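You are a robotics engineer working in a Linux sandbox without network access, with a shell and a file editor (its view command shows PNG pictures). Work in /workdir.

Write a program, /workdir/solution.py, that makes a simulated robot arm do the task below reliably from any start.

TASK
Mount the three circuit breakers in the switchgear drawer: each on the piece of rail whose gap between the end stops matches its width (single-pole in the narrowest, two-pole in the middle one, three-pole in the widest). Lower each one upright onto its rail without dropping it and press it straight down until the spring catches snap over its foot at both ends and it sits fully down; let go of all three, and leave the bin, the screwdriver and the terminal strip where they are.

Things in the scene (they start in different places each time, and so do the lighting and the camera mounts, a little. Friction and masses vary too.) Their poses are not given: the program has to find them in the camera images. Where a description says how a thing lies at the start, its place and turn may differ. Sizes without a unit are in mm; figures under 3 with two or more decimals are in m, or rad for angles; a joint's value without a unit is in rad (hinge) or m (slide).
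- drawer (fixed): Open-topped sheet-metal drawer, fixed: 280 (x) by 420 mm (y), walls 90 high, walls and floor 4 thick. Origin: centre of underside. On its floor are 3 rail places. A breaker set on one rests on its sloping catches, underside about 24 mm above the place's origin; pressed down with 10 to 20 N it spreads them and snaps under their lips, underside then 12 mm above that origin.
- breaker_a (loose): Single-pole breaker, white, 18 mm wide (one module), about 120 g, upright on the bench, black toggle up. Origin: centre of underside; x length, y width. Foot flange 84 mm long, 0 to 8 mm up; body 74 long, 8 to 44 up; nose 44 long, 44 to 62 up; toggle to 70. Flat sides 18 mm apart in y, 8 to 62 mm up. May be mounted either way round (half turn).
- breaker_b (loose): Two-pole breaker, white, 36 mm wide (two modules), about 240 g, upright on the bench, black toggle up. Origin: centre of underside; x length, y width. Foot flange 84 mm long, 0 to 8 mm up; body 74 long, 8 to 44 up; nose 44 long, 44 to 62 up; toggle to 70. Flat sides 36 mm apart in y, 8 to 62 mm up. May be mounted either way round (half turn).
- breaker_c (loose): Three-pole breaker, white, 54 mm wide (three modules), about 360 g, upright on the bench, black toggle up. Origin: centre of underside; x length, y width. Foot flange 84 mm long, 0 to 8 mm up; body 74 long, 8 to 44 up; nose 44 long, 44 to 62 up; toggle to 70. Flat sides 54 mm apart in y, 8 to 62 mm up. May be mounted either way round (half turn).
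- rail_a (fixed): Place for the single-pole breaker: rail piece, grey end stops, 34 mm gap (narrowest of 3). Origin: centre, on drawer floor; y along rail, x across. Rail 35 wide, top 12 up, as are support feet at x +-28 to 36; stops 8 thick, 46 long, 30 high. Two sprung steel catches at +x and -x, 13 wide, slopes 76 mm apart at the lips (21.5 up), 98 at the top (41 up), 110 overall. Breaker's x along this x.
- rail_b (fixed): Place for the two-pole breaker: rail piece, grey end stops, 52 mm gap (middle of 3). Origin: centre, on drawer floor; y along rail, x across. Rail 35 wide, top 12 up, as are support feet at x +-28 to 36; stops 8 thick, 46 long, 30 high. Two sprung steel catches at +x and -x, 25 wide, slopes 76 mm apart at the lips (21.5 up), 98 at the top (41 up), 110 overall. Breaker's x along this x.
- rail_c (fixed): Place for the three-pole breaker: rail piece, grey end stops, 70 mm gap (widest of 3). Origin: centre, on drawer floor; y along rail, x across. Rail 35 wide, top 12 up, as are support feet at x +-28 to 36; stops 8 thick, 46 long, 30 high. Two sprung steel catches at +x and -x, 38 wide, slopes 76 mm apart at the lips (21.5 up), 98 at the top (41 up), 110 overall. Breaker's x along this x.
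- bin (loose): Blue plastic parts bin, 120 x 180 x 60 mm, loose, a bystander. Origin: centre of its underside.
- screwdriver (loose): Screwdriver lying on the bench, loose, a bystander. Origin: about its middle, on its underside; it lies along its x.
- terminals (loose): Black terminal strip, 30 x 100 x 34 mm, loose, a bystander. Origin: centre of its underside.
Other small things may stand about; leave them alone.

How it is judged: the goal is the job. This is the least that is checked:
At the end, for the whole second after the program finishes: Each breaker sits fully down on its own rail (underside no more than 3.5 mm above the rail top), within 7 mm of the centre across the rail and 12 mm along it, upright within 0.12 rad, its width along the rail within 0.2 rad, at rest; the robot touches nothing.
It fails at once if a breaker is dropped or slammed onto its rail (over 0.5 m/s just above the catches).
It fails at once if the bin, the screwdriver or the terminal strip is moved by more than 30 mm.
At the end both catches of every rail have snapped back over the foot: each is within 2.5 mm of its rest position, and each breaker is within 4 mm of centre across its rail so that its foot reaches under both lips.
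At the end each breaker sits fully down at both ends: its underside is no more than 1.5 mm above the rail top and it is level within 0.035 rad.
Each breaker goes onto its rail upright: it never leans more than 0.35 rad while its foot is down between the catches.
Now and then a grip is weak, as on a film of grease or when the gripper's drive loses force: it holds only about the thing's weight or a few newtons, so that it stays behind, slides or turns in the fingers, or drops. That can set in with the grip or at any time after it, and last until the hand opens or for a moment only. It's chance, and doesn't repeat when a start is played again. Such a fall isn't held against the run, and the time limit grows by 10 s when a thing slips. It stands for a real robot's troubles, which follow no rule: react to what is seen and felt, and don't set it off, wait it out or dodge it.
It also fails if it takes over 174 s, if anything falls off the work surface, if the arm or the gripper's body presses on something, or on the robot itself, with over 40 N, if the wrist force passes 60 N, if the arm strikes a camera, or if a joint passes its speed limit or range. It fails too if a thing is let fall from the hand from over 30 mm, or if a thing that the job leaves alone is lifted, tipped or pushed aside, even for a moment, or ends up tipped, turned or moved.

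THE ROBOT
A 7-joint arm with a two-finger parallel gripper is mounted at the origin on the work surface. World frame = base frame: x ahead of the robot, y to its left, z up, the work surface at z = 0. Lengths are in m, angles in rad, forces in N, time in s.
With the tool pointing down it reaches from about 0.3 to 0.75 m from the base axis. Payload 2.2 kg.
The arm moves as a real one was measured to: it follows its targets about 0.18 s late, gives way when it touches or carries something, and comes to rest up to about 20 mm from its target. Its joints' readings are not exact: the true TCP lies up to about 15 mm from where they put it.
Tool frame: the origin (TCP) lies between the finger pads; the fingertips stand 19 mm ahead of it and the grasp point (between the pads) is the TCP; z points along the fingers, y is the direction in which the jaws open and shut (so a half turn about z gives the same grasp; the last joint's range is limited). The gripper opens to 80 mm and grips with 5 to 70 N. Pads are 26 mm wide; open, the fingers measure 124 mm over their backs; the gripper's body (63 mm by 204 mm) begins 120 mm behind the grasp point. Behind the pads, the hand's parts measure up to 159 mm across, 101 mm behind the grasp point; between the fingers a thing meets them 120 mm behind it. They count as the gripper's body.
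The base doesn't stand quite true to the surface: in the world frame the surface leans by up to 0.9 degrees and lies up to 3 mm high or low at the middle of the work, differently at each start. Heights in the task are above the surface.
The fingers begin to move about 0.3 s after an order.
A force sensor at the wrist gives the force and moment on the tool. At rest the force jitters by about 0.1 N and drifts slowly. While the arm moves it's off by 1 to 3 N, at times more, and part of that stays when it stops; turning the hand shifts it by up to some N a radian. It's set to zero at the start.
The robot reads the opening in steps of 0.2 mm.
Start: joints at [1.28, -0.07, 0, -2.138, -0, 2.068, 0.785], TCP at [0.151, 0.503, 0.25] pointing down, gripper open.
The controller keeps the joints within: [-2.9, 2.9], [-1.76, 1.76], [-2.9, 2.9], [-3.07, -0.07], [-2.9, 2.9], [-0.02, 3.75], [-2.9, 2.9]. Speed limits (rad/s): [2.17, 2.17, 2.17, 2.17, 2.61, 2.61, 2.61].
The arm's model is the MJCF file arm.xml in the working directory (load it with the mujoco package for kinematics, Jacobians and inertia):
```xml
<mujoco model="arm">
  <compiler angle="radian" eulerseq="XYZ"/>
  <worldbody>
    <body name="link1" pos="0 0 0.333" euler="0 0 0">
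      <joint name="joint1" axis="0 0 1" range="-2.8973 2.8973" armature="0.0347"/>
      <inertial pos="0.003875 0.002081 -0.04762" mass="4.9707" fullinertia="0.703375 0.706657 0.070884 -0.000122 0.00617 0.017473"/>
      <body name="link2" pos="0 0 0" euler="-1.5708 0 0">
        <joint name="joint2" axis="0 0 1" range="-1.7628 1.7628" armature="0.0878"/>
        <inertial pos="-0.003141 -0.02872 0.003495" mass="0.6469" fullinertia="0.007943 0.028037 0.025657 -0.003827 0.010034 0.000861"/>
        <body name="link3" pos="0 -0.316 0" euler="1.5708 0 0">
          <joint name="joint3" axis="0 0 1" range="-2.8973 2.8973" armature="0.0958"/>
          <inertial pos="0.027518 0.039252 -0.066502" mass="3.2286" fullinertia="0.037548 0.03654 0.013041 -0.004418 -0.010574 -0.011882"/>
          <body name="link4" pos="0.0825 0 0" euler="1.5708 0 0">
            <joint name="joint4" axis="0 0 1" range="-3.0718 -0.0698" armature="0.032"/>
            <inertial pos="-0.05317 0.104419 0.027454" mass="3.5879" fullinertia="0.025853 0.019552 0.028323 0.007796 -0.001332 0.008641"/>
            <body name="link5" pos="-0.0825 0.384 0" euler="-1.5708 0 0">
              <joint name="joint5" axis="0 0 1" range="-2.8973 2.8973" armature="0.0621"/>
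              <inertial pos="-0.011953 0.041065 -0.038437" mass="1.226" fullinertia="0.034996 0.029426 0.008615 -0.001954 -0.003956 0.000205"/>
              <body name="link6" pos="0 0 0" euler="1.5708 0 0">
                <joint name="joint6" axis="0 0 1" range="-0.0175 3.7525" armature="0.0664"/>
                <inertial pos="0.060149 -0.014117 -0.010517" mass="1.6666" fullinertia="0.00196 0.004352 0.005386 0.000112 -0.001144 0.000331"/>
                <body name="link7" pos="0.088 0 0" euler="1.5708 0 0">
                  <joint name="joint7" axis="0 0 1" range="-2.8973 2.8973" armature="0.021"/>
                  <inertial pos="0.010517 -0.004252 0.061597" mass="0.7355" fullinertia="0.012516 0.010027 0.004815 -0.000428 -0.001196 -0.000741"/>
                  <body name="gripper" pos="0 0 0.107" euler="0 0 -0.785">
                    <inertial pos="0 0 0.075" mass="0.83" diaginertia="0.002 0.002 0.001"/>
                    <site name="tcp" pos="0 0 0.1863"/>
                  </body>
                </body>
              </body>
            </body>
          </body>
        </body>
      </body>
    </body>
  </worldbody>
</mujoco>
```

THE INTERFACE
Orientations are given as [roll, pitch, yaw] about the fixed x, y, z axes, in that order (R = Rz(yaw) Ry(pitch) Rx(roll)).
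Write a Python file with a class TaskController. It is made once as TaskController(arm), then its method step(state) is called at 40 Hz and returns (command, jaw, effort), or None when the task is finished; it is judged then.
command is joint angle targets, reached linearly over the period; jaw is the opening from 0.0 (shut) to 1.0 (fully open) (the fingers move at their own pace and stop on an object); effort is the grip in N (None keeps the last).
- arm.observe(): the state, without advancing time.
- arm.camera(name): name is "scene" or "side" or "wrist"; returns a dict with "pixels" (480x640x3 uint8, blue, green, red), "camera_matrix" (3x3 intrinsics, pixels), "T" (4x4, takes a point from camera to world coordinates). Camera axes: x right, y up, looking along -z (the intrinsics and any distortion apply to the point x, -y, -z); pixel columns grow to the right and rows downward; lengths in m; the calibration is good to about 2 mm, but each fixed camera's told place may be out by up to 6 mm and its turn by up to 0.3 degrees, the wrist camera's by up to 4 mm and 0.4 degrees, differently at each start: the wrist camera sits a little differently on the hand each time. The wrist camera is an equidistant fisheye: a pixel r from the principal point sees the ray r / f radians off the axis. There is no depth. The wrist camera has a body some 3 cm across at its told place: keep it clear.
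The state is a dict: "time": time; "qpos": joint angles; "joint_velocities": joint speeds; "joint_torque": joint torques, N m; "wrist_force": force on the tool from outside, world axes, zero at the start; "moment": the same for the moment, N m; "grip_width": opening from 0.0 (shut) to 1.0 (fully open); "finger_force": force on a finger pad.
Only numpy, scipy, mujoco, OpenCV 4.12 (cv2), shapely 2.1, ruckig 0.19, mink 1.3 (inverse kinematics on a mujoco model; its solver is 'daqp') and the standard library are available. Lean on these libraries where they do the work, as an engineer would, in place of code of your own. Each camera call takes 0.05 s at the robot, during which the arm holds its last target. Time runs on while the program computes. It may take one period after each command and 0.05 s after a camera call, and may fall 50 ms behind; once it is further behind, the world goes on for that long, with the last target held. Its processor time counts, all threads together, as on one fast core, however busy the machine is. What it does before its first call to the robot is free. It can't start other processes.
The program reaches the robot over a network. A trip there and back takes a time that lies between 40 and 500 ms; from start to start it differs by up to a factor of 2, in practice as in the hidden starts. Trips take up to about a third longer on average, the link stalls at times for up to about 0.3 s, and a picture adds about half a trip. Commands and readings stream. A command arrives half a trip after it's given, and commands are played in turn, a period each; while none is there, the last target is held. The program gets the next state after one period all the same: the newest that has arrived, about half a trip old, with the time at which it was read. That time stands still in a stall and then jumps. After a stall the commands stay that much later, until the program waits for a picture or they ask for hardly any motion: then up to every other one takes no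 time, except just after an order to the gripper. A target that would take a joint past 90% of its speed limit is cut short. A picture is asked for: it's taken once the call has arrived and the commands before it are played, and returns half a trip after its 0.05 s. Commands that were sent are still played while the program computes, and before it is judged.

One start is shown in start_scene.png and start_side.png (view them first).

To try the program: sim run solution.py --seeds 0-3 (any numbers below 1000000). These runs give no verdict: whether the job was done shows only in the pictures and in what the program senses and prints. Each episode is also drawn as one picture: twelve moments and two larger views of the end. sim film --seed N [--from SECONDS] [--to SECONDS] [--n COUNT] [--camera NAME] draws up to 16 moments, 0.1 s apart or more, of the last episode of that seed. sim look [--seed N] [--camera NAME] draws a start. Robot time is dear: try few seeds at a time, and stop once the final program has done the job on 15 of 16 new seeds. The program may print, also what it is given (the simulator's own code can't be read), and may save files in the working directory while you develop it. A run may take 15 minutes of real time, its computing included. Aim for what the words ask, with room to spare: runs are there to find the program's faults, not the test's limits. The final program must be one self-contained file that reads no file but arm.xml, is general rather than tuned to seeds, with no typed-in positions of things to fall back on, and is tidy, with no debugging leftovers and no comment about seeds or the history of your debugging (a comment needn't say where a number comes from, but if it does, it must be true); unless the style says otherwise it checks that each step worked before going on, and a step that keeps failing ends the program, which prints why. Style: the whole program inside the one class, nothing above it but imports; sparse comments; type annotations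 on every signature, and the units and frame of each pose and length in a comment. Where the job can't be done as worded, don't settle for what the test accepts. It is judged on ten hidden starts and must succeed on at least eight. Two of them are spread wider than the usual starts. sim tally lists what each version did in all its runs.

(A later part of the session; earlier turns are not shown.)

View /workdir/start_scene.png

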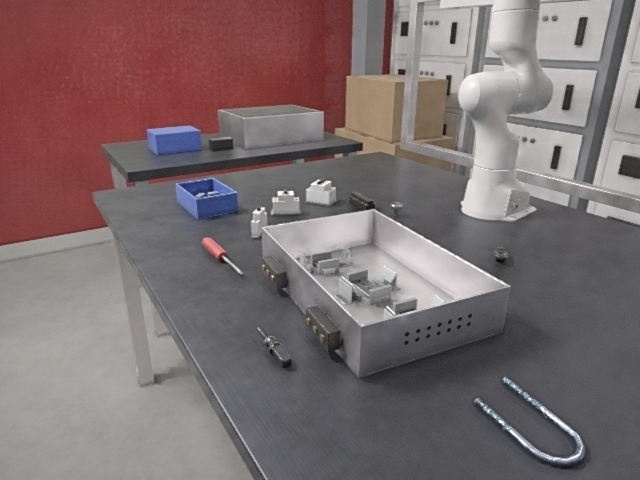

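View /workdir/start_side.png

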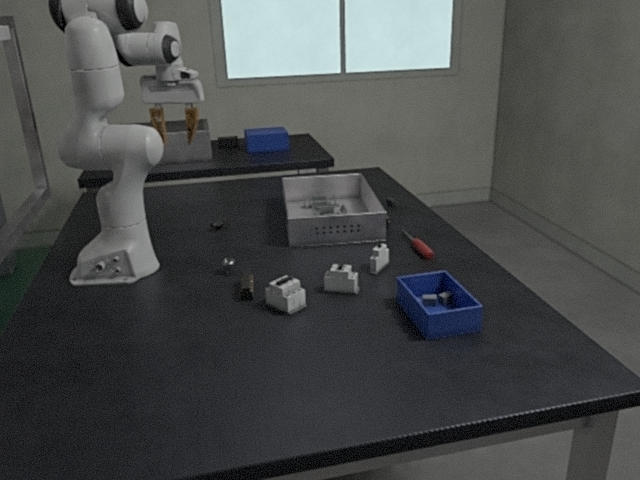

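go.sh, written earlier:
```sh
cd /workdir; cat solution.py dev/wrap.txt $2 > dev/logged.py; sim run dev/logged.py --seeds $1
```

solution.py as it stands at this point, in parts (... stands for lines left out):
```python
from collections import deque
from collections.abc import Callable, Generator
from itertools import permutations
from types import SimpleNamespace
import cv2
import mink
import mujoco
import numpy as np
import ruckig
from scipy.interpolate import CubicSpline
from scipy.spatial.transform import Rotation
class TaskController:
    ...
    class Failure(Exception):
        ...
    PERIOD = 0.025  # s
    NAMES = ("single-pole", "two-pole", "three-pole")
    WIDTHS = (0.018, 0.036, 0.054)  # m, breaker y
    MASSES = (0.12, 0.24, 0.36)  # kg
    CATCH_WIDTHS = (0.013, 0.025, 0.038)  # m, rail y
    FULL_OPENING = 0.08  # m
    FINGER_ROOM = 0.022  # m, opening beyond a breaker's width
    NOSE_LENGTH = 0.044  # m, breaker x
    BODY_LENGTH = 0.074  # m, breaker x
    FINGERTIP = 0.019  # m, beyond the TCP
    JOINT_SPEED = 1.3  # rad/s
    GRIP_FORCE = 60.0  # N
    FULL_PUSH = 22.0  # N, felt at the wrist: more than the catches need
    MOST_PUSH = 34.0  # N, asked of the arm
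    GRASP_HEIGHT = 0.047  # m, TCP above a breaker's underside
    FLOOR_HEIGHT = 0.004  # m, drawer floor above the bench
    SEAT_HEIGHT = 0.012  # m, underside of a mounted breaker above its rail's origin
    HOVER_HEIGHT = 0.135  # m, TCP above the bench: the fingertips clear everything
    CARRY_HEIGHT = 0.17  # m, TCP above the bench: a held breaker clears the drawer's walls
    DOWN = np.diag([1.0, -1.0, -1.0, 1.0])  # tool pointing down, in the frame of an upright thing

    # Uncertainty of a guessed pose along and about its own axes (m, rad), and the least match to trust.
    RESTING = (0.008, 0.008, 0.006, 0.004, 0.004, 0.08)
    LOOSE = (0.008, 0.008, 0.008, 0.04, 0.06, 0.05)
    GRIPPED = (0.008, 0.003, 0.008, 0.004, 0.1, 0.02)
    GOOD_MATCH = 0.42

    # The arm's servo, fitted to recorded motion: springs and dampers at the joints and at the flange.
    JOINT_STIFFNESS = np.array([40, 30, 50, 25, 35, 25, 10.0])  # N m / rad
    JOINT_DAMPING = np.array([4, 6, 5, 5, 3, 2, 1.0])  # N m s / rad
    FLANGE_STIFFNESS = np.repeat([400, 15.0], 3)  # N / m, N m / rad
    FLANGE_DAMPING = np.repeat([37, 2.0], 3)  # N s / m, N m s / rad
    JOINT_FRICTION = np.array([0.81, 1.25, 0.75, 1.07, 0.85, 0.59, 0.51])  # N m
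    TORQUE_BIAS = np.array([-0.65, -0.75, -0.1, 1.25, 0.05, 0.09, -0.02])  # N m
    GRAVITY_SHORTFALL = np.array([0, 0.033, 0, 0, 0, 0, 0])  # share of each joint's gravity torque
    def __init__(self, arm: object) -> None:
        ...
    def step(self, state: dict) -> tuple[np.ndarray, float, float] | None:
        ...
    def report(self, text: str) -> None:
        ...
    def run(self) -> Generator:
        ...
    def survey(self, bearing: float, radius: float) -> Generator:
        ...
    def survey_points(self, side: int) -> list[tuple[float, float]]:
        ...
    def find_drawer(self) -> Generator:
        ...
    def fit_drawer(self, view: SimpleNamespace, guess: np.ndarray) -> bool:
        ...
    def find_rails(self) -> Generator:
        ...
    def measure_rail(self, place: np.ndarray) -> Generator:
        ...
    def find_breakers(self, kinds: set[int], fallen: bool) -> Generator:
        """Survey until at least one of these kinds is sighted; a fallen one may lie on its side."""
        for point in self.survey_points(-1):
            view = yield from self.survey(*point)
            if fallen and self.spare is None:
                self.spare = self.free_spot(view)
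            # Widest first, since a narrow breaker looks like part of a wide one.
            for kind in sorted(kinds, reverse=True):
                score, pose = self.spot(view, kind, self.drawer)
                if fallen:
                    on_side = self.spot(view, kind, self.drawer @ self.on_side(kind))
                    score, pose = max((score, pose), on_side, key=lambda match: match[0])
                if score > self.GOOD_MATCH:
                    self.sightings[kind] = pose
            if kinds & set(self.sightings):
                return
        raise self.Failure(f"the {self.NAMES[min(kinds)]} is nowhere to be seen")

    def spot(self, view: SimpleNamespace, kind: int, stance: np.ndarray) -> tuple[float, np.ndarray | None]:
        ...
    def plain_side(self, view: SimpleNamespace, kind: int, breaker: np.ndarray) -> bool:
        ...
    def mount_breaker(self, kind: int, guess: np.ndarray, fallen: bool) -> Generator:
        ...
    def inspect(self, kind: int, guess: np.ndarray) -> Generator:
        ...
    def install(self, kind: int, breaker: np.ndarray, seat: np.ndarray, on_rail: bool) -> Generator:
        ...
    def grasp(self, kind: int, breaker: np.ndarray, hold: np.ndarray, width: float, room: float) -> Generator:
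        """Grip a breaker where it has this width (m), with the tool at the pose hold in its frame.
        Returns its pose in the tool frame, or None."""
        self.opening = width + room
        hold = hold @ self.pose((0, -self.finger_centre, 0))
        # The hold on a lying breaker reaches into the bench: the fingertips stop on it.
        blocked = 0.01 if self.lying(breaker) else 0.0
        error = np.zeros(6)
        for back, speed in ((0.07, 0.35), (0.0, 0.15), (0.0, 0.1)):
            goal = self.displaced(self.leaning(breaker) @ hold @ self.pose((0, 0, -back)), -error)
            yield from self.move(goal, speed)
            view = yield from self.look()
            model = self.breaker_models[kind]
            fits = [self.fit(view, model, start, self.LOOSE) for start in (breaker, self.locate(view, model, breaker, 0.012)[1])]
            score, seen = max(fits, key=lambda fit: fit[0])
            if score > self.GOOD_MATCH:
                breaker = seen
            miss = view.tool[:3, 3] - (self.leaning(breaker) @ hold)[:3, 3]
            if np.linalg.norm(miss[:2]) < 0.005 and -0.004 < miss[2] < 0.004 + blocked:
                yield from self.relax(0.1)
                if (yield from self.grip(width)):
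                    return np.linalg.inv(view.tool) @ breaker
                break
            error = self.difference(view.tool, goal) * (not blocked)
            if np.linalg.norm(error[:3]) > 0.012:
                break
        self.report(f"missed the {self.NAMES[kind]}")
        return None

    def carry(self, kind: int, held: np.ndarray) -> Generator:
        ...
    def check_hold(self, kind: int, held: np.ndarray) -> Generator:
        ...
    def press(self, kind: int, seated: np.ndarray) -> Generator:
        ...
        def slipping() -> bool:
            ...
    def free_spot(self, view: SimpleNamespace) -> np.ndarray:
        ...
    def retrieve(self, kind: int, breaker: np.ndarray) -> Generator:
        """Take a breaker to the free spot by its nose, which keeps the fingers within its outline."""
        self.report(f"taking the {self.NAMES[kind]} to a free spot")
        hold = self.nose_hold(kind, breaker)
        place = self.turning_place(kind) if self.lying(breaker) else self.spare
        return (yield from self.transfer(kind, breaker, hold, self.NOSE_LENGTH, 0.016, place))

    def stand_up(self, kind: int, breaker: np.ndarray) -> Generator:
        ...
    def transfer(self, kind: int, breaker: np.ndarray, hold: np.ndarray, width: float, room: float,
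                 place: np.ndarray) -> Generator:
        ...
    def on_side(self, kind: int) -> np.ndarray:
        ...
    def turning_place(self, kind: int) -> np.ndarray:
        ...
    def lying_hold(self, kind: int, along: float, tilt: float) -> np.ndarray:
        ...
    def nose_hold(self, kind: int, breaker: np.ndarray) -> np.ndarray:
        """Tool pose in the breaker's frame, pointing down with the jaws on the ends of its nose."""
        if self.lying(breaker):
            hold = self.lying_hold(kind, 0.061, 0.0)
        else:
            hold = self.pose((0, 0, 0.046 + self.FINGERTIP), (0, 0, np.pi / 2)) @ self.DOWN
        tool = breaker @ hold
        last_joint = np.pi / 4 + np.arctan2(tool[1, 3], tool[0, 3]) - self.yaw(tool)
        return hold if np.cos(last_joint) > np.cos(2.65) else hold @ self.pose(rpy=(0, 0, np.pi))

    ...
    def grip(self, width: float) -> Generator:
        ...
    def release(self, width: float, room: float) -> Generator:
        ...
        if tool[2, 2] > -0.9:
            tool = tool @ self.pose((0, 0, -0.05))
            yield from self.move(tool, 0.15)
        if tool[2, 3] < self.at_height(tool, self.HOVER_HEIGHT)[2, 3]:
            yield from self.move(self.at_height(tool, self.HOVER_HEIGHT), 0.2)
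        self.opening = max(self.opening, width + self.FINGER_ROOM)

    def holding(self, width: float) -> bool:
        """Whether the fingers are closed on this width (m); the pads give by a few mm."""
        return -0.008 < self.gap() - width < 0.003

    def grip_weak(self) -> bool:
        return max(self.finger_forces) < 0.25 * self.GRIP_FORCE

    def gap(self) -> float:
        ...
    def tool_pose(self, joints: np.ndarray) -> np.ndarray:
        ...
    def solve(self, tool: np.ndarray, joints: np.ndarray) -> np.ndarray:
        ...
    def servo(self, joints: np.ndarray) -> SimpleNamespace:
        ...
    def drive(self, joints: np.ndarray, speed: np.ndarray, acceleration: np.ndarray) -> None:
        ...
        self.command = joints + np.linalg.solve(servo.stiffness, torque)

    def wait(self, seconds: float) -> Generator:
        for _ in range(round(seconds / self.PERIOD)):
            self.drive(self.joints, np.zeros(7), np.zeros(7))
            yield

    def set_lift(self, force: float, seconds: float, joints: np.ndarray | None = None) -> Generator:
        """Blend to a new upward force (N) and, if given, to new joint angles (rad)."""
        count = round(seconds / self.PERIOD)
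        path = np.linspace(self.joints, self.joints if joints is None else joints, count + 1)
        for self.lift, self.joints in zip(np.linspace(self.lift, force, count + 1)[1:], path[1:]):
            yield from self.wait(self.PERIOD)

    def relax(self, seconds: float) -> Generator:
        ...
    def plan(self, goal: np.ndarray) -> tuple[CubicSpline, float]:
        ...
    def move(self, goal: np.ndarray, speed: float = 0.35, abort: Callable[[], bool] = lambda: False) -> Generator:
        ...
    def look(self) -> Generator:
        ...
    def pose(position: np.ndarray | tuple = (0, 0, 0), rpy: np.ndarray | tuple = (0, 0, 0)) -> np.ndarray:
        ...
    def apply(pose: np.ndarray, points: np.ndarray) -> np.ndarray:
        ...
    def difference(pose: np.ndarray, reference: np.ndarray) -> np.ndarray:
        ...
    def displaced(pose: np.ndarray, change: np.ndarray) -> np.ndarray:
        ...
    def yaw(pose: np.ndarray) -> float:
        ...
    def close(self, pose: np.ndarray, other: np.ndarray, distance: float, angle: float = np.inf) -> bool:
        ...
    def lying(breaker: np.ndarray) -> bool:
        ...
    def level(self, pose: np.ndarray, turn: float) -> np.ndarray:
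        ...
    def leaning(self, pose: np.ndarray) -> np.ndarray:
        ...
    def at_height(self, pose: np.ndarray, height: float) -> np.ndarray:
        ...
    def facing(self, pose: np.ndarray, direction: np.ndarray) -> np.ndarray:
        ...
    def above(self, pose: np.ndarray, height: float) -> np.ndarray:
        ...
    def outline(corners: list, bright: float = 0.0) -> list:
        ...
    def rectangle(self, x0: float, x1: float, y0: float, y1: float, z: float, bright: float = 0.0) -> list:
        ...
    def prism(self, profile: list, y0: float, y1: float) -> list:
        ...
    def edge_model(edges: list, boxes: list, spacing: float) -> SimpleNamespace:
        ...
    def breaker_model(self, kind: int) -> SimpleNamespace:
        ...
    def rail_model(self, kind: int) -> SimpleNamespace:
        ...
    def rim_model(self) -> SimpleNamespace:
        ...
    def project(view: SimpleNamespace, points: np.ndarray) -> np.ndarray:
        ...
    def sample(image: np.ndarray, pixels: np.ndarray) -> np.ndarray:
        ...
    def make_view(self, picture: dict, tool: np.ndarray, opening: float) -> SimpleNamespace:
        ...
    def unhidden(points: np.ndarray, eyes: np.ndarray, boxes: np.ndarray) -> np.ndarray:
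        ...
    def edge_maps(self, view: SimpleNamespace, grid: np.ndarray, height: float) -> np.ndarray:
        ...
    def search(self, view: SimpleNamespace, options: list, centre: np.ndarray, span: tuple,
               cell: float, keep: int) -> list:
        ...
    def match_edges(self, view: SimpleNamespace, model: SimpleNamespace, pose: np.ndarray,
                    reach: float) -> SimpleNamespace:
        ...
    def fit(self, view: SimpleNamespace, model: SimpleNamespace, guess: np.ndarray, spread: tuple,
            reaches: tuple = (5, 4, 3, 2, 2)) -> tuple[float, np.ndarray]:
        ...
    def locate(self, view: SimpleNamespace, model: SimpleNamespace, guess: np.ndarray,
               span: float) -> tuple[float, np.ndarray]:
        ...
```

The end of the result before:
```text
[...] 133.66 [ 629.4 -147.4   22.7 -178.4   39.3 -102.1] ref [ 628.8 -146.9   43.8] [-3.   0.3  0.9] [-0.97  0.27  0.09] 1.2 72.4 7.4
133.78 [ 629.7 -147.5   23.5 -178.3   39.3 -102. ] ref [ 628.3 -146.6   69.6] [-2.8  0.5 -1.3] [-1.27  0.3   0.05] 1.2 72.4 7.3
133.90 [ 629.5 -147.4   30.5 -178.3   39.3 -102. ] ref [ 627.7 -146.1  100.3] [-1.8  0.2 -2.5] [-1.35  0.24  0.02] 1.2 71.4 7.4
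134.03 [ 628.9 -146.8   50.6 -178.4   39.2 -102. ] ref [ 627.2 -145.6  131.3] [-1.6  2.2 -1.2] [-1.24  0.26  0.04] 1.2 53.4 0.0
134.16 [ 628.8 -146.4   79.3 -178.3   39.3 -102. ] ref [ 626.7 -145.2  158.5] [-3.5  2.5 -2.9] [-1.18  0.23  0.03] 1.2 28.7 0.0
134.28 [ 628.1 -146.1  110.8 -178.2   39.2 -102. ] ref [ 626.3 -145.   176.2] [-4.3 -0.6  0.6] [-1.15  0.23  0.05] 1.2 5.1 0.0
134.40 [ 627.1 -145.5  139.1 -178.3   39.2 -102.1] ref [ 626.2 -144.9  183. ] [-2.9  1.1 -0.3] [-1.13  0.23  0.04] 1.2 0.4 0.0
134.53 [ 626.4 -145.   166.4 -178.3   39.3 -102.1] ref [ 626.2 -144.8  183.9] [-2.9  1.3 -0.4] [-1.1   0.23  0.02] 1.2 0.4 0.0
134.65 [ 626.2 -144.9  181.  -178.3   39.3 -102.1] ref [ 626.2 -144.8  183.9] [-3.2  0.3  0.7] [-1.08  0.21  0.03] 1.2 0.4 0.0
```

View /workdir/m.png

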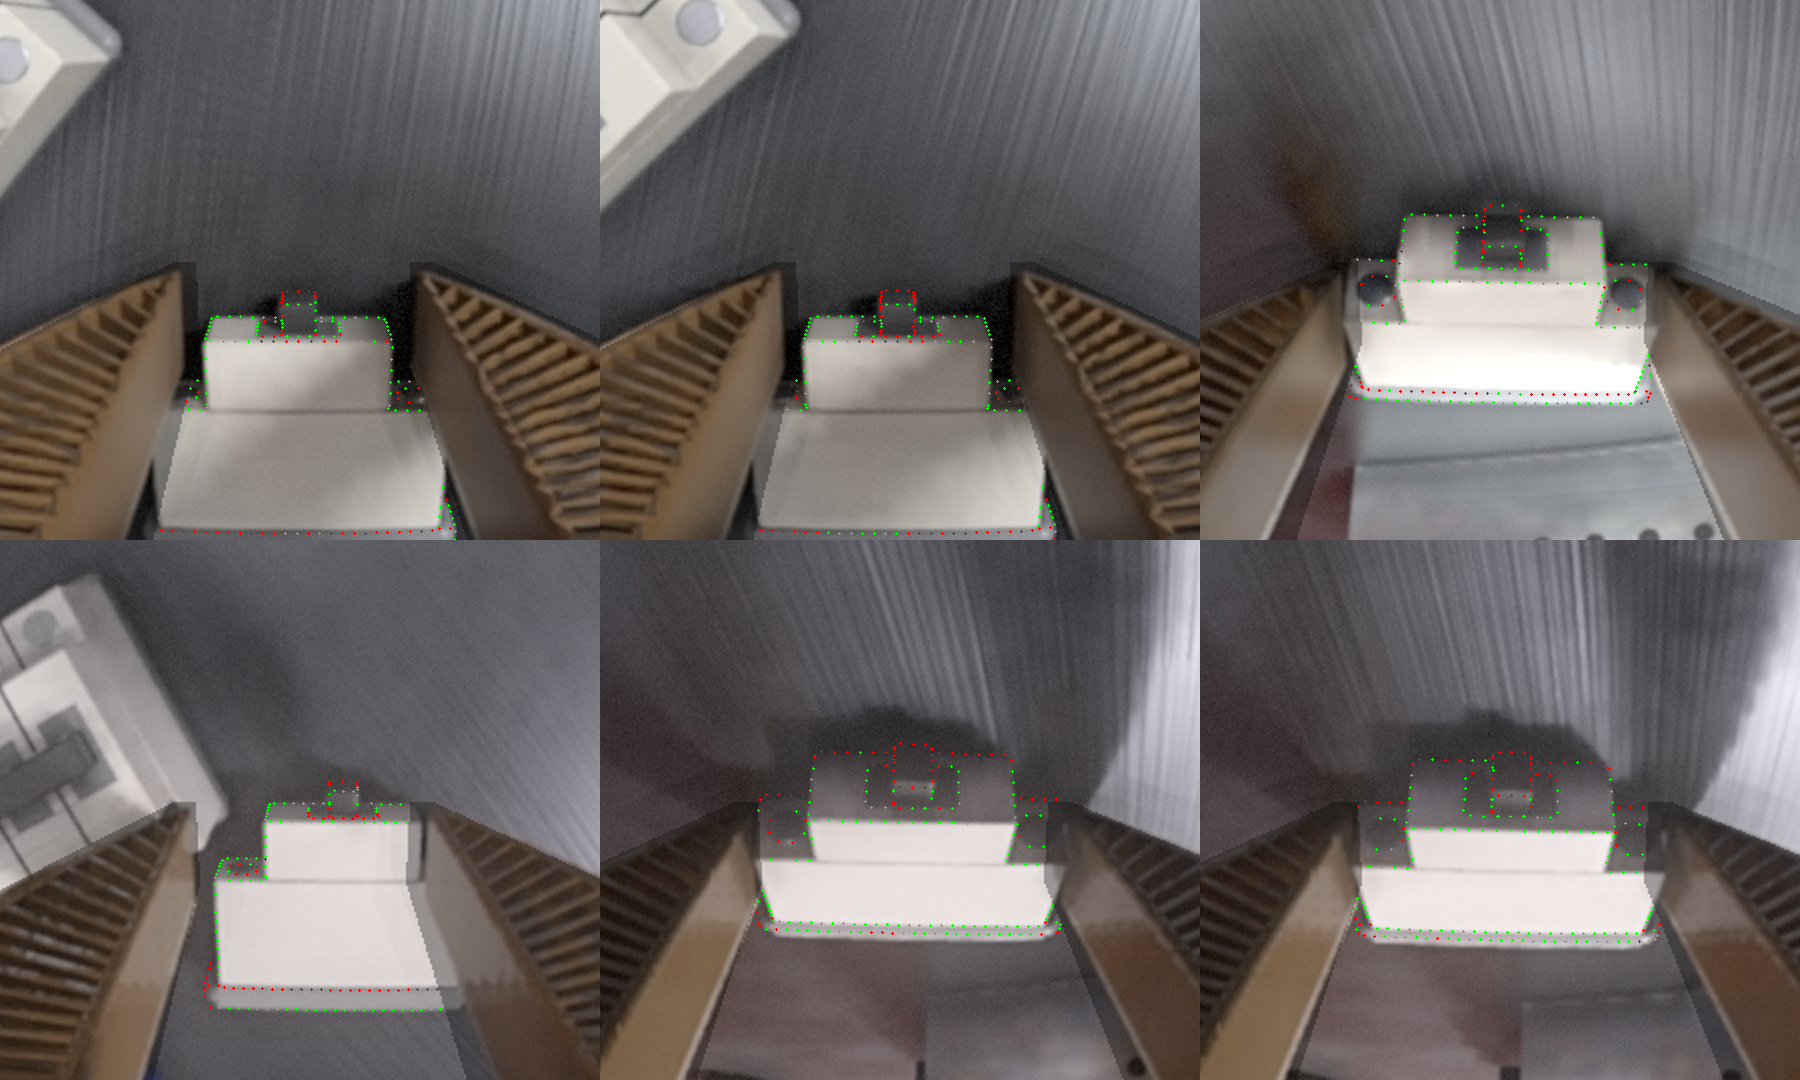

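```bash
cd /workdir; python - <<'EOF'
s=open('solution.py').read()
def rep(a,b):
    global s
    assert a in s,a
    s=s.replace(a,b)
def between(a,b,new):
    global s
    i=s.index(a); j=s.index(b,i); s=s[:i]+new+s[j:]
between("    def grip(","    def holding(",'''    def grip(self, width: float, room: float) -> Generator:
        """Close the fingers on this width (m), anew if the grip is felt to be weak. Returns whether it holds."""
        for _ in range(3):
            self.opening = 0.0
            yield from self.wait_for(lambda: self.gap() < width + 0.002)
            yield from self.wait(0.4)
            if not (self.holding(width) and self.grip_weak()):
                return self.holding(width)
            self.report("the grip is weak: gripping again")
            yield from self.open_fingers(width, room)
        return False

    def open_fingers(self, width: float, room: float) -> Generator:
        """Open the fingers to width + room (m)."""
        self.opening = width + room
        if not (yield from self.wait_for(lambda: self.gap() > width + 0.6 * room)):
            raise self.Failure("the fingers don't open")

    def release(self, width: float, room: float) -> Generator:
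        """Open the fingers to width + room (m), unless they are shut on nothing, and draw them away."""
        yield from self.set_lift(0.0, 0.1)
        if self.gap() > 0.008:
            yield from self.open_fingers(width, room)
        tool = self.tool_pose(self.joints)
        if tool[2, 2] > -0.9:
            tool = tool @ self.pose((0, 0, -0.05))
            yield from self.move(tool, 0.15)
        if tool[2, 3] < self.at_height(tool, self.HOVER_HEIGHT)[2, 3]:
            yield from self.move(self.at_height(tool, self.HOVER_HEIGHT), 0.2)

''')
rep("self.grip(width))","self.grip(width, room))")
rep("< 0.25 * self.GRIP_FORCE","< 0.5 * self.GRIP_FORCE")
rep('''    def set_lift(''','''    def wait_for(self, condition: Callable[[], bool]) -> Generator:
        """Returns whether the condition came true within 3 s."""
        for _ in range(round(3 / self.PERIOD)):
            if condition():
                return True
            yield from self.wait(self.PERIOD)
        return False

    def set_lift(''')
rep("self.NOSE_LENGTH, 0.016, place","self.NOSE_LENGTH, 0.014, place")
rep("self.lying_hold(kind, 0.061, 0.0)","self.lying_hold(kind, 0.06, 0.0)")
rep('''                    on_side = self.spot(view, kind, self.drawer @ self.on_side(kind))
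                    score, pose = max((score, pose), on_side, key=lambda match: match[0])
''','''                    side_score, side_pose = self.spot(view, kind, self.drawer @ self.on_side(kind))
                    if side_score > max(score, self.GOOD_SIDE_MATCH):
                        score, pose = side_score, side_pose
''')
rep("    GOOD_MATCH = 0.42\n","    GOOD_MATCH = 0.42\n    GOOD_SIDE_MATCH = 0.47\n")
open('solution.py','w').write(s)
EOF
sed -n 1,420p solution.py
```

```bash
cd /workdir; time bash dev/go.sh 20-27
```

```text
from collections import deque
from collections.abc import Callable, Generator
from itertools import permutations
from types import SimpleNamespace

import cv2
import mink
import mujoco
import numpy as np
import ruckig
from scipy.interpolate import CubicSpline
from scipy.spatial.transform import Rotation


class TaskController:
    """Finds the rails and the breakers with the wrist camera and snaps each breaker onto its rail.

    A pose is a 4x4 matrix (m) from a thing's own frame to the world as the joint readings give it,
    unless a comment names another frame. Kinds 0, 1, 2 are the one-, two- and three-pole sizes.
    """

    class Failure(Exception):
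        pass

    PERIOD = 0.025  # s
    NAMES = ("single-pole", "two-pole", "three-pole")
    WIDTHS = (0.018, 0.036, 0.054)  # m, breaker y
    MASSES = (0.12, 0.24, 0.36)  # kg
    CATCH_WIDTHS = (0.013, 0.025, 0.038)  # m, rail y
    FULL_OPENING = 0.08  # m
    FINGER_ROOM = 0.022  # m, opening beyond a breaker's width
    NOSE_LENGTH = 0.044  # m, breaker x
    BODY_LENGTH = 0.074  # m, breaker x
    FINGERTIP = 0.019  # m, beyond the TCP
    JOINT_SPEED = 1.3  # rad/s
    GRIP_FORCE = 60.0  # N
    FULL_PUSH = 22.0  # N, felt at the wrist: more than the catches need
    MOST_PUSH = 34.0  # N, asked of the arm
    GRASP_HEIGHT = 0.047  # m, TCP above a breaker's underside
    FLOOR_HEIGHT = 0.004  # m, drawer floor above the bench
    SEAT_HEIGHT = 0.012  # m, underside of a mounted breaker above its rail's origin
    HOVER_HEIGHT = 0.135  # m, TCP above the bench: the fingertips clear everything
    CARRY_HEIGHT = 0.17  # m, TCP above the bench: a held breaker clears the drawer's walls
    DOWN = np.diag([1.0, -1.0, -1.0, 1.0])  # tool pointing down, in the frame of an upright thing

    # Uncertainty of a guessed pose along and about its own axes (m, rad), and the least match to trust.
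    RESTING = (0.008, 0.008, 0.006, 0.004, 0.004, 0.08)
    LOOSE = (0.008, 0.008, 0.008, 0.04, 0.06, 0.05)
    GRIPPED = (0.008, 0.003, 0.008, 0.004, 0.1, 0.02)
    GOOD_MATCH = 0.42
    GOOD_SIDE_MATCH = 0.47

    # The arm's servo, fitted to recorded motion: springs and dampers at the joints and at the flange.
    JOINT_STIFFNESS = np.array([40, 30, 50, 25, 35, 25, 10.0])  # N m / rad
    JOINT_DAMPING = np.array([4, 6, 5, 5, 3, 2, 1.0])  # N m s / rad
    FLANGE_STIFFNESS = np.repeat([400, 15.0], 3)  # N / m, N m / rad
    FLANGE_DAMPING = np.repeat([37, 2.0], 3)  # N s / m, N m s / rad
    JOINT_FRICTION = np.array([0.81, 1.25, 0.75, 1.07, 0.85, 0.59, 0.51])  # N m
    TORQUE_BIAS = np.array([-0.65, -0.75, -0.1, 1.25, 0.05, 0.09, -0.02])  # N m
    GRAVITY_SHORTFALL = np.array([0, 0.033, 0, 0, 0, 0, 0])  # share of each joint's gravity torque

    def __init__(self, arm: object) -> None:
        cv2.setNumThreads(1)
        self.arm = arm
        self.model = mujoco.MjModel.from_xml_path("arm.xml")
        self.data = mujoco.MjData(self.model)
        self.configuration = mink.Configuration(self.model)
        self.tool_task = mink.FrameTask("tcp", "site", position_cost=1.0, orientation_cost=0.3)
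        self.elbow_task = mink.PostureTask(self.model, cost=[0, 0, 0.003, 0, 0, 0, 0], gain=0.1)
        self.elbow_task.set_target(np.zeros(7))
        self.limits = [mink.ConfigurationLimit(self.model, min_distance_from_limits=0.08)]
        self.breaker_models = [self.breaker_model(kind) for kind in range(3)]
        self.rail_models = [self.rail_model(kind) for kind in range(3)]
        self.drawer_model = self.rim_model()

        self.state: dict = {}
        self.joints = np.zeros(7)  # rad, where the arm is meant to be
        self.command = np.zeros(7)  # rad, the target that puts it there
        self.heading = np.zeros(7)  # each joint's last direction of travel, -1 to 1
        self.lift = 0.0  # N, upward force that the TCP is to exert
        self.opening = self.FULL_OPENING  # m
        self.mount = np.eye(4)  # camera pose in the tool frame
        self.drawer = np.eye(4)
        self.rails: list[np.ndarray] = []
        self.mounted: set[int] = set()
        self.sightings: dict[int, np.ndarray] = {}  # breakers that wait their turn
        self.bench = np.eye(4)  # a pose on the bench near the breakers
        self.spare: np.ndarray | None = None  # a free spot on the bench
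        self.finger_centre = 0.0  # m, tool y at which the camera puts the middle between the fingers
        self.mistaken: list[tuple[int, np.ndarray]] = []  # sightings that a closer look ruled out
        self.finger_forces: deque[float] = deque(maxlen=8)  # N, the latest readings
        self.job = self.run()

    def step(self, state: dict) -> tuple[np.ndarray, float, float] | None:
        self.state = state
        self.finger_forces.append(state["finger_force"])
        try:
            next(self.job)
        except StopIteration:
            return None
        except self.Failure as failure:
            print(f"Stopped: {failure}")
            return None
        return self.command, min(self.opening / self.FULL_OPENING, 1.0), self.GRIP_FORCE

    def report(self, text: str) -> None:
        print(f"{self.state['time']:6.1f} s  {text}")

    # ---- The job

    def run(self) -> Generator:
        self.joints = np.array(self.state["qpos"])
        self.mount = np.linalg.inv(self.tool_pose(self.joints)) @ self.arm.camera("wrist")["T"]
        yield from self.find_drawer()
        yield from self.find_rails()
        while len(self.mounted) < 3:
            if not self.sightings:
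                yield from self.find_breakers(set(range(3)) - self.mounted, fallen=False)
            kind = min(self.sightings, key=lambda k: np.linalg.norm(self.sightings[k][:2, 3] - self.drawer[:2, 3]))
            losses = 0
            while not (yield from self.mount_breaker(kind, self.sightings.pop(kind), fallen=losses > 0)):
                losses += 1
                if losses > 4:
                    raise self.Failure(f"the {self.NAMES[kind]} keeps getting lost")
                yield from self.find_breakers({kind}, fallen=True)
            self.mounted.add(kind)
        self.report("all three breakers are mounted")

    def survey(self, bearing: float, radius: float) -> Generator:
        """Look down from high above the point at a bearing (rad) and radius (m) from the base."""
        self.opening = self.FULL_OPENING
        yield from self.move(self.pose(rpy=(0, 0, bearing)) @ self.pose((radius, 0, 0.4), (0, -0.1, 0)) @ self.DOWN)
        return (yield from self.look())

    def survey_points(self, side: int) -> list[tuple[float, float]]:
        """Bearings (rad) and radii (m) that cover the arm's reach, starting to its left (1) or right (-1)."""
        ahead = [(sign * side * 0.4, radius) for radius in (0.47, 0.34, 0.6) for sign in (1, -1)]
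        return ahead + [(side * 1.1, 0.47), (-side * 1.1, 0.47)]

    def find_drawer(self) -> Generator:
        options = [(self.drawer_model, self.pose(rpy=(0, 0, yaw))) for yaw in np.radians(np.arange(-90, 90, 2))]
        for point in self.survey_points(1):
            view = yield from self.survey(*point)
            _, guess = self.search(view, options, view.camera[:2, 3], (0.3, 0.3), 0.004, 1)[0]
            if self.fit_drawer(view, guess):
                return
        raise self.Failure("the drawer is nowhere to be seen")

    def fit_drawer(self, view: SimpleNamespace, guess: np.ndarray) -> bool:
        score, drawer = self.fit(view, self.drawer_model, guess, (0.02,) * 5 + (0.05,), (10, 8, 6, 4, 3, 2, 2))
        if score > 0.4:
            self.drawer = self.bench = drawer
        return score > 0.4

    def find_rails(self) -> Generator:
        for shift in (-0.04, -0.08):
            yield from self.move(self.drawer @ self.pose((shift, 0, 0.29)) @ self.DOWN)
            view = yield from self.look()
            self.fit_drawer(view, self.drawer)
            floor = self.drawer @ self.pose((0, 0, self.FLOOR_HEIGHT))
            options = [(model, self.level(floor, turn)) for model in self.rail_models
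                       for turn in np.linspace(-0.2, 0.2, 5)]
            places = []
            for _, place in self.search(view, options, floor[:2, 3], (0.14, 0.19), 0.0015, 5):
                inside = (abs(self.difference(place, floor)[:2]) < (0.085, 0.175)).all()
                if inside and all(abs(self.difference(place, other)[1]) > 0.075 for other in places):
                    places.append(self.leaning(place))
            fits = []
            for place in sorted(places[:3], key=lambda pose: -pose[1, 3]):
                fits.append((yield from self.measure_rail(place)))
            if len(fits) == 3:
                order = max(permutations(range(3)), key=lambda at: sum(fits[at[k]][k][0] for k in range(3)))
                scores, self.rails = zip(*(fits[order[kind]][kind] for kind in range(3)))
                self.report(f"rails matched {np.round(scores, 2)}")
                if min(scores) > 0.33:
                    return
        raise self.Failure("the three rails can't be made out")

    def measure_rail(self, place: np.ndarray) -> Generator:
        """Returns (match, pose) for each kind of rail at this place. The pose is measured with the
        hand about where it will hold the breaker, so that the errors of the joint readings cancel."""
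        yield from self.move(self.above(place, self.HOVER_HEIGHT))
        view = yield from self.look()
        fits = [self.locate(view, model, place, 0.024) for model in self.rail_models]
        kind = int(np.argmax([score for score, _ in fits]))
        score, rail = fits[kind]
        yield from self.move(self.above(rail, 0.085))
        view = yield from self.look()
        low_score, low_rail = self.locate(view, self.rail_models[kind], rail, 0.006)
        if low_score > 0.7 * score:
            rail = low_rail
        # Its distance follows only loosely from its size, so it is averaged with the floor's.
        ray = rail[:3, 3] - view.camera[:3, 3]
        above_floor = self.difference(rail, self.drawer)[2] - self.FLOOR_HEIGHT
        fits[kind] = score, self.pose(-0.5 * above_floor * ray / ray[2]) @ rail
        yield from self.move(self.above(rail, self.HOVER_HEIGHT))
        return fits

    def find_breakers(self, kinds: set[int], fallen: bool) -> Generator:
        """Survey until at least one of these kinds is sighted; a fallen one may lie on its side."""
        for point in self.survey_points(-1):
            view = yield from self.survey(*point)
            if fallen and self.spare is None:
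                self.spare = self.free_spot(view)
            # Widest first, since a narrow breaker looks like part of a wide one.
            for kind in sorted(kinds, reverse=True):
                score, pose = self.spot(view, kind, self.drawer)
                if fallen:
                    side_score, side_pose = self.spot(view, kind, self.drawer @ self.on_side(kind))
                    if side_score > max(score, self.GOOD_SIDE_MATCH):
                        score, pose = side_score, side_pose
                if score > self.GOOD_MATCH:
                    self.sightings[kind] = pose
            if kinds & set(self.sightings):
                return
        raise self.Failure(f"the {self.NAMES[min(kinds)]} is nowhere to be seen")

    def spot(self, view: SimpleNamespace, kind: int, stance: np.ndarray) -> tuple[float, np.ndarray | None]:
        """Best match in the view for a breaker that rests as stance does, away from the known ones."""
        model = self.breaker_models[kind]
        turns = np.arange(48 if self.lying(stance) else 24) * np.pi / 24
        options = [(model, self.level(stance, turn)) for turn in turns]
        known = [*self.sightings.values(), *(self.rails[other] for other in self.mounted),
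                 *(pose for other, pose in self.mistaken if other == kind and self.lying(pose) == self.lying(stance))]
        fits = []
        for _, pose in self.search(view, options, 1.08 * view.camera[:2, 3], (0.26, 0.3), 0.002, 4):
            in_sight = self.sample(view.clear, self.project(view, self.apply(pose, model.points))[None]).mean()
            if in_sight < 0.7 or any(np.linalg.norm(pose[:2, 3] - other[:2, 3]) < 0.035 for other in known):
                continue
            if not self.lying(pose) or self.plain_side(view, kind, pose):
                fits.append(self.fit(view, model, self.leaning(pose), self.RESTING))
                if len(fits) == 10:
                    break
        return max(fits, key=lambda fit: fit[0], default=(0.0, None))

    def plain_side(self, view: SimpleNamespace, kind: int, breaker: np.ndarray) -> bool:
        """Whether the picture is blank where a lying breaker's side would be: its outline alone can match by chance."""
        face = np.stack(np.meshgrid(np.linspace(-0.028, 0.028, 15), self.WIDTHS[kind] / 2, np.linspace(0.016, 0.037, 7)), -1)
        slope = np.linalg.norm(self.sample(view.gradient, self.project(view, self.apply(breaker, face[0]))), axis=2)
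        return np.mean(slope < 3) > 0.85

    def mount_breaker(self, kind: int, guess: np.ndarray, fallen: bool) -> Generator:
        """Look at the breaker and do what it needs next, until it is seen seated. False if it is lost."""
        name = self.NAMES[kind]
        seat = self.rails[kind] @ self.pose((0, 0, self.SEAT_HEIGHT))
        pressed = False
        for attempt in range(8):
            breaker = yield from self.inspect(kind, guess)
            if breaker is None:
                self.report(f"the {name} is not where it was expected")
                self.mistaken = self.mistaken + [(kind, guess)] if attempt == 0 else []
                return False
            off = self.difference(self.facing(breaker, seat[:3, 0]), seat)
            if pressed and (abs(off) < (0.004, 0.01, 0.005, 0.05, 0.035, 0.15)).all():
                self.report(f"the {name} is seated, {np.round(1000 * off[:3], 1)} mm from its place")
                return True
            on_rail = (abs(off) < (0.008, 0.01, 0.02, 0.15, 0.25, 0.15)).all()
            if on_rail or not fallen or (not self.lying(breaker) and self.close(breaker, self.spare, 0.03)):
                guess, pressed = yield from self.install(kind, breaker, seat, on_rail)
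            elif self.close(breaker, self.turning_place(kind), 0.03, 0.4):
                guess = yield from self.stand_up(kind, breaker)
            else:
                guess = yield from self.retrieve(kind, breaker)
            if guess is None:
                self.report(f"the {name} fell from the fingers")
                self.mistaken = []
                return False
        raise self.Failure(f"the {name} won't go onto its rail")

    def inspect(self, kind: int, guess: np.ndarray) -> Generator:
        """Look at a breaker from above. Returns its pose, or None if it isn't there."""
        guess = self.leaning(guess)
        if self.lying(guess):
            self.opening, tool = self.FULL_OPENING, guess @ self.nose_hold(kind, guess)
        else:
            guess = self.facing(guess, guess[:3, 3])
            self.opening, tool = self.WIDTHS[kind] + self.FINGER_ROOM, self.above(guess, 0.0)
        yield from self.move(self.at_height(tool, self.HOVER_HEIGHT))
        view = yield from self.look()
        model = self.breaker_models[kind]
        found = [self.locate(view, model, self.pose((0, 0, rise)) @ guess, 0.024)[1] for rise in (0, 0.012)]
        turns = [np.zeros(3), *(sign * 0.15 * axis for axis in np.eye(3) for sign in (-1, 1))]
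        fits = [self.fit(view, model, pose @ self.pose(rpy=turn), self.LOOSE) for pose in found for turn in turns]
        score, breaker = max(fits, key=lambda fit: fit[0])
        wider = [] if self.lying(guess) else set(range(kind + 1, 3)) - self.mounted
        rivals = [self.locate(view, self.breaker_models[other], guess, 0.024)[0] for other in wider]
        return breaker if score > max([self.GOOD_MATCH, *rivals]) else None

    def install(self, kind: int, breaker: np.ndarray, seat: np.ndarray, on_rail: bool) -> Generator:
        """Take a breaker by its sides and press it into its seat. Returns where it should now be (None
        if it fell) and whether it took the full push."""
        width, pressed = self.WIDTHS[kind], False
        held = yield from self.grasp(kind, breaker, self.above(np.eye(4), self.GRASP_HEIGHT), width, self.FINGER_ROOM)
        if held is not None and not on_rail:
            self.bench = self.leaning(breaker)
            held = yield from self.carry(kind, held)
            if held is None and not self.holding(width):
                breaker = None
        if held is not None:
            breaker, pressed = seat, (yield from self.press(kind, seat @ np.linalg.inv(held)))
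        # Fingers that have slid down may be between the end stops, with little room to open.
        yield from self.release(width, self.FINGER_ROOM if pressed or held is None else 0.006)
        return breaker, pressed

    def grasp(self, kind: int, breaker: np.ndarray, hold: np.ndarray, width: float, room: float) -> Generator:
        """Grip a breaker where it has this width (m), with the tool at the pose hold in its frame.
        Returns its pose in the tool frame, or None."""
        self.opening = width + room
        hold = hold @ self.pose((0, -self.finger_centre, 0))
        # The hold on a lying breaker reaches into the bench: the fingertips stop on it.
        blocked = 0.01 if self.lying(breaker) else 0.0
        error = np.zeros(6)
        for back, speed in ((0.07, 0.35), (0.0, 0.15), (0.0, 0.1)):
            goal = self.displaced(self.leaning(breaker) @ hold @ self.pose((0, 0, -back)), -error)
            yield from self.move(goal, speed)
            view = yield from self.look()
            model = self.breaker_models[kind]
            fits = [self.fit(view, model, start, self.LOOSE) for start in (breaker, self.locate(view, model, breaker, 0.012)[1])]
            score, seen = max(fits, key=lambda fit: fit[0])
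            if score > self.GOOD_MATCH:
                breaker = seen
            miss = view.tool[:3, 3] - (self.leaning(breaker) @ hold)[:3, 3]
            if np.linalg.norm(miss[:2]) < 0.005 and -0.004 < miss[2] < 0.004 + blocked:
                yield from self.relax(0.1)
                if (yield from self.grip(width, room)):
                    return np.linalg.inv(view.tool) @ breaker
                break
            error = self.difference(view.tool, goal) * (not blocked)
            if np.linalg.norm(error[:3]) > 0.012:
                break
        self.report(f"missed the {self.NAMES[kind]}")
        return None

    def carry(self, kind: int, held: np.ndarray) -> Generator:
        """Bring a gripped breaker to just above its catches. Returns its pose in the tool frame there,
        or None if it has fallen or has had to be put back."""
        name, width, rail = self.NAMES[kind], self.WIDTHS[kind], self.rails[kind]
        pickup = self.tool_pose(self.joints)
        yield from self.set_lift(9.81 * self.MASSES[kind], 0.1)
        yield from self.move(pickup @ self.pose((0, 0, -0.018)), 0.1)
        lifted = yield from self.check_hold(kind, held)
        if lifted is None or self.grip_weak() or not self.close(lifted, held, 0.008, 0.15):
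            self.report(f"the grip on the {name} is not holding")
            if self.holding(width):
                yield from self.move(pickup, 0.06)
            return None
        self.finger_centre = lifted[1, 3]
        aloft = [self.at_height(tool, self.CARRY_HEIGHT) for tool in (pickup, self.above(rail, 0.0))]
        for tool in (*aloft, rail @ self.pose((0, 0, 0.07)) @ np.linalg.inv(lifted)):
            if self.holding(width):
                yield from self.move(tool)
        arrived = yield from self.check_hold(kind, lifted)
        if arrived is not None:
            yield from self.move(rail @ self.pose((0, 0, 0.046)) @ np.linalg.inv(arrived), 0.15)
        elif self.holding(width):
            self.report(f"the {name} has shifted too far in the fingers and goes back")
            for tool in (*aloft[::-1], pickup @ self.pose((0, 0, -0.04))):
                yield from self.move(tool)
            yield from self.move(pickup, 0.04)
        return arrived

    def check_hold(self, kind: int, held: np.ndarray) -> Generator:
        """Measure the breaker's pose in the tool frame, allowing for sliding and turning. None if it is gone."""
        view = yield from self.look()
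        if not self.holding(self.WIDTHS[kind]):
            return None
        starts = [view.tool @ self.pose((0, 0, slide), (0, turn, 0)) @ held
                  for slide in (0, 0.009, 0.018, 0.027) for turn in (0, -0.15, 0.15, -0.3, 0.3)]
        fits = [self.fit(view, self.breaker_models[kind], start, self.GRIPPED, (8, 5, 3, 2)) for start in starts]
        score, breaker = max(fits, key=lambda fit: fit[0])
        return np.linalg.inv(view.tool) @ breaker if score > 0.8 * self.GOOD_MATCH else None

    def press(self, kind: int, seated: np.ndarray) -> Generator:
        """Push the breaker home; seated is the tool pose once it is. Returns whether it took the full push."""
        rest = self.state["wrist_force"][2]

        def slipping() -> bool:
            too_low = self.difference(self.tool_pose(self.state["qpos"]), seated)[2] > 0.009
            return too_low or self.grip_weak() or not self.holding(self.WIDTHS[kind])

        yield from self.move(seated, 0.04, slipping)
        firm = 0  # periods in a row at full push; the snap itself gives a brief peak
        while firm < 4 and self.lift > -self.MOST_PUSH and not slipping():
            self.lift -= 12 * self.PERIOD
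            yield from self.wait(self.PERIOD)
            firm = firm + 1 if self.state["wrist_force"][2] - rest > self.FULL_PUSH else 0
        if firm < 4:
            self.report(f"the grip on the {self.NAMES[kind]} gave way under the push")
        yield from self.relax(0.4)
        return firm == 4

    # ---- Fallen breakers: taken to a free spot of the bench and, if need be, stood up there

    def free_spot(self, view: SimpleNamespace) -> np.ndarray:
        """Upright pose on a bare part of the bench, x along the line from the base, y away from the drawer."""
        cell = 0.005  # m
        axes = [centre + np.arange(-0.4, 0.4, cell) for centre in view.camera[:2, 3]]
        points = np.dstack([*np.meshgrid(*axes, indexing="ij"), np.zeros((len(axes[0]), len(axes[1])))])
        points[..., 2] = -self.apply(np.linalg.inv(self.bench), points)[..., 2]
        slope = np.linalg.norm(cv2.GaussianBlur(view.gradient, (0, 0), 1.5), axis=2)
        bare = cv2.erode(view.clear * (slope < 2.5), np.ones((5, 5)))
        room = cell * cv2.distanceTransform(self.sample(bare, self.project(view, points)), cv2.DIST_L2, 5)
        from_drawer = (abs(self.apply(np.linalg.inv(self.drawer), points)[..., :2]) - (0.14, 0.21)).max(axis=2)
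        handy = (abs(np.linalg.norm(points, axis=2) - 0.53) < 0.13) & (from_drawer > 0.12)
        merit = handy * (np.minimum(room, 0.1) - 0.01 * from_drawer)
        if merit.max() < 0.06:
            raise self.Failure("there is no free spot on which to set a fallen breaker down")
        spot = points.reshape(-1, 3)[merit.argmax()]
        place = self.leaning(self.pose(spot, (0, 0, np.arctan2(spot[1], spot[0]))))
        return place if place[:3, 1] @ (spot - self.drawer[:3, 3]) > 0 else self.facing(place, -spot)

    def retrieve(self, kind: int, breaker: np.ndarray) -> Generator:
        """Take a breaker to the free spot by its nose, which keeps the fingers within its outline."""
        self.report(f"taking the {self.NAMES[kind]} to a free spot")
        hold = self.nose_hold(kind, breaker)
        place = self.turning_place(kind) if self.lying(breaker) else self.spare
        return (yield from self.transfer(kind, breaker, hold, self.NOSE_LENGTH, 0.014, place))

    def stand_up(self, kind: int, breaker: np.ndarray) -> Generator:
        """Turn a lying breaker upright, the hand leaning away from the drawer to take it and to set it down."""
```

```text
seed 20: ran (94.02 s, 3.77 s of it while the program computed)
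  peaks (forces smoothed over 0.04 s; joint_speed as a share of its limit): {'wrist_N': 26.04, 'joint_speed': 0.48}
  printed:
      18.2 s  [7] rails matched [0.48 0.51 0.49]
      41.9 s  [14] the two-pole is seated, [ 0.2 -2.5  0.6] mm from its place
      63.2 s  [20] the single-pole is seated, [-0.3 -1.1 -0.6] mm from its place
      92.4 s  [29] the three-pole is seated, [-0.8 -3.  -1.2] mm from its place
      92.4 s  [29] all three breakers are mounted
    saved 23
seed 21: ran (128.32 s, 15.65 s of it while the program computed)
  peaks (forces smoothed over 0.04 s; joint_speed as a share of its limit): {'wrist_N': 23.77, 'joint_speed': 0.6}
  printed:
      16.8 s  [7] rails matched [0.5  0.52 0.55]
      39.1 s  [14] the single-pole is not where it was expected
      56.0 s  [20] taking the single-pole to a free spot
      73.1 s  [24] the single-pole is not where it was expected
      77.8 s  [26] the single-pole is not where it was expected
      98.9 s  [33] the single-pole is not where it was expected
    Stopped: the single-pole is nowhere to be seen
    saved 24
seed 22: ran (83.21 s, 2.98 s of it while the program computed)
  peaks (forces smoothed over 0.04 s; joint_speed as a share of its limit): {'wrist_N': 25.16, 'joint_speed': 0.48}
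  printed:
      17.1 s  [7] rails matched [0.51 0.55 0.54]
      40.4 s  [14] the three-pole is seated, [-0.1 -1.5  1.1] mm from its place
      61.0 s  [20] the single-pole is seated, [ 0.  -2.9 -0.3] mm from its place
      81.6 s  [26] the two-pole is seated, [-0.2 -2.3 -0.6] mm from its place
      81.6 s  [26] all three breakers are mounted
    saved 22
seed 23: ran (89.83 s, 3.96 s of it while the program computed)
  peaks (forces smoothed over 0.04 s; joint_speed as a share of its limit): {'wrist_N': 25.43, 'joint_speed': 0.49}
  printed:
      17.4 s  [7] rails matched [0.46 0.51 0.52]
      39.9 s  [14] the two-pole is seated, [-0.5 -2.  -0.7] mm from its place
      60.2 s  [20] the single-pole is seated, [ 0.7 -0.6  2.4] mm from its place
      88.2 s  [29] the three-pole is seated, [ 0.  -2.7  0.2] mm from its place
      88.2 s  [29] all three breakers are mounted
    saved 21
seed 24: ran (86.73 s, 3.17 s of it while the program computed)
  peaks (forces smoothed over 0.04 s; joint_speed as a share of its limit): {'wrist_N': 26.56, 'joint_speed': 0.49}
  printed:
      18.2 s  [7] rails matched [0.49 0.49 0.5 ]
      41.8 s  [14] the single-pole is seated, [ 1.6 -5.4 -0.2] mm from its place
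      62.8 s  [20] the two-pole is seated, [ 1.4 -1.6  1.2] mm from its place
      85.0 s  [26] the three-pole is seated, [ 0.8 -0.6  0.9] mm from its place
      85.0 s  [26] all three breakers are mounted
    saved 26
seed 25: ran (82.18 s, 3.02 s of it while the program computed)
  peaks (forces smoothed over 0.04 s; joint_speed as a share of its limit): {'wrist_N': 26.45, 'joint_speed': 0.46}
  printed:
      17.6 s  [7] rails matched [0.45 0.5  0.51]
      40.0 s  [14] the single-pole is seated, [0.2 0.1 0.5] mm from its place
      59.9 s  [20] the three-pole is seated, [-0.8 -2.1 -0. ] mm from its place
      80.5 s  [26] the two-pole is seated, [ 0.8 -1.8  1.2] mm from its place
      80.5 s  [26] all three breakers are mounted
    saved 27
seed 26: ran (86.33 s, 3.07 s of it while the program computed)
  peaks (forces smoothed over 0.04 s; joint_speed as a share of its limit): {'wrist_N': 26.89, 'joint_speed': 0.49}
  printed:
      18.2 s  [7] rails matched [0.49 0.5  0.53]
      42.1 s  [14] the three-pole is seated, [ 0.3 -0.9 -0.6] mm from its place
      62.5 s  [20] the two-pole is seated, [ 0.1 -1.2 -1.2] mm from its place
      84.7 s  [26] the single-pole is seated, [ 1.4  0.9 -0.1] mm from its place
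      84.7 s  [26] all three breakers are mounted
    saved 25
seed 27: ran (89.37 s, 3.02 s of it while the program computed)
  peaks (forces smoothed over 0.04 s; joint_speed as a share of its limit): {'wrist_N': 27.21, 'joint_speed': 0.49}
  printed:
      18.8 s  [7] rails matched [0.44 0.53 0.49]
      43.4 s  [14] the single-pole is seated, [ 0.1 -2.1 -2.3] mm from its place
      65.0 s  [20] the three-pole is seated, [ 0.2 -2.4 -0.8] mm from its place
      87.7 s  [26] the two-pole is seated, [ 0.9 -2.9  0.1] mm from its place
      87.7 s  [26] all three breakers are mounted
    saved 28
seed 20 drawn, picture: /workdir/pics/film_27_20.png
seed 21 drawn, picture: /workdir/pics/film_27_21.png
seed 22 drawn, picture: /workdir/pics/film_27_22.png
seed 23 drawn, picture: /workdir/pics/film_27_23.png
seed 24 drawn, picture: /workdir/pics/film_27_24.png
seed 25 drawn, picture: /workdir/pics/film_27_25.png
seed 26 drawn, picture: /workdir/pics/film_27_26.png
seed 27 drawn, picture: /workdir/pics/film_27_27.png
8 run

real	5m5.922s
user	0m0.035s
sys	0m0.016s
```

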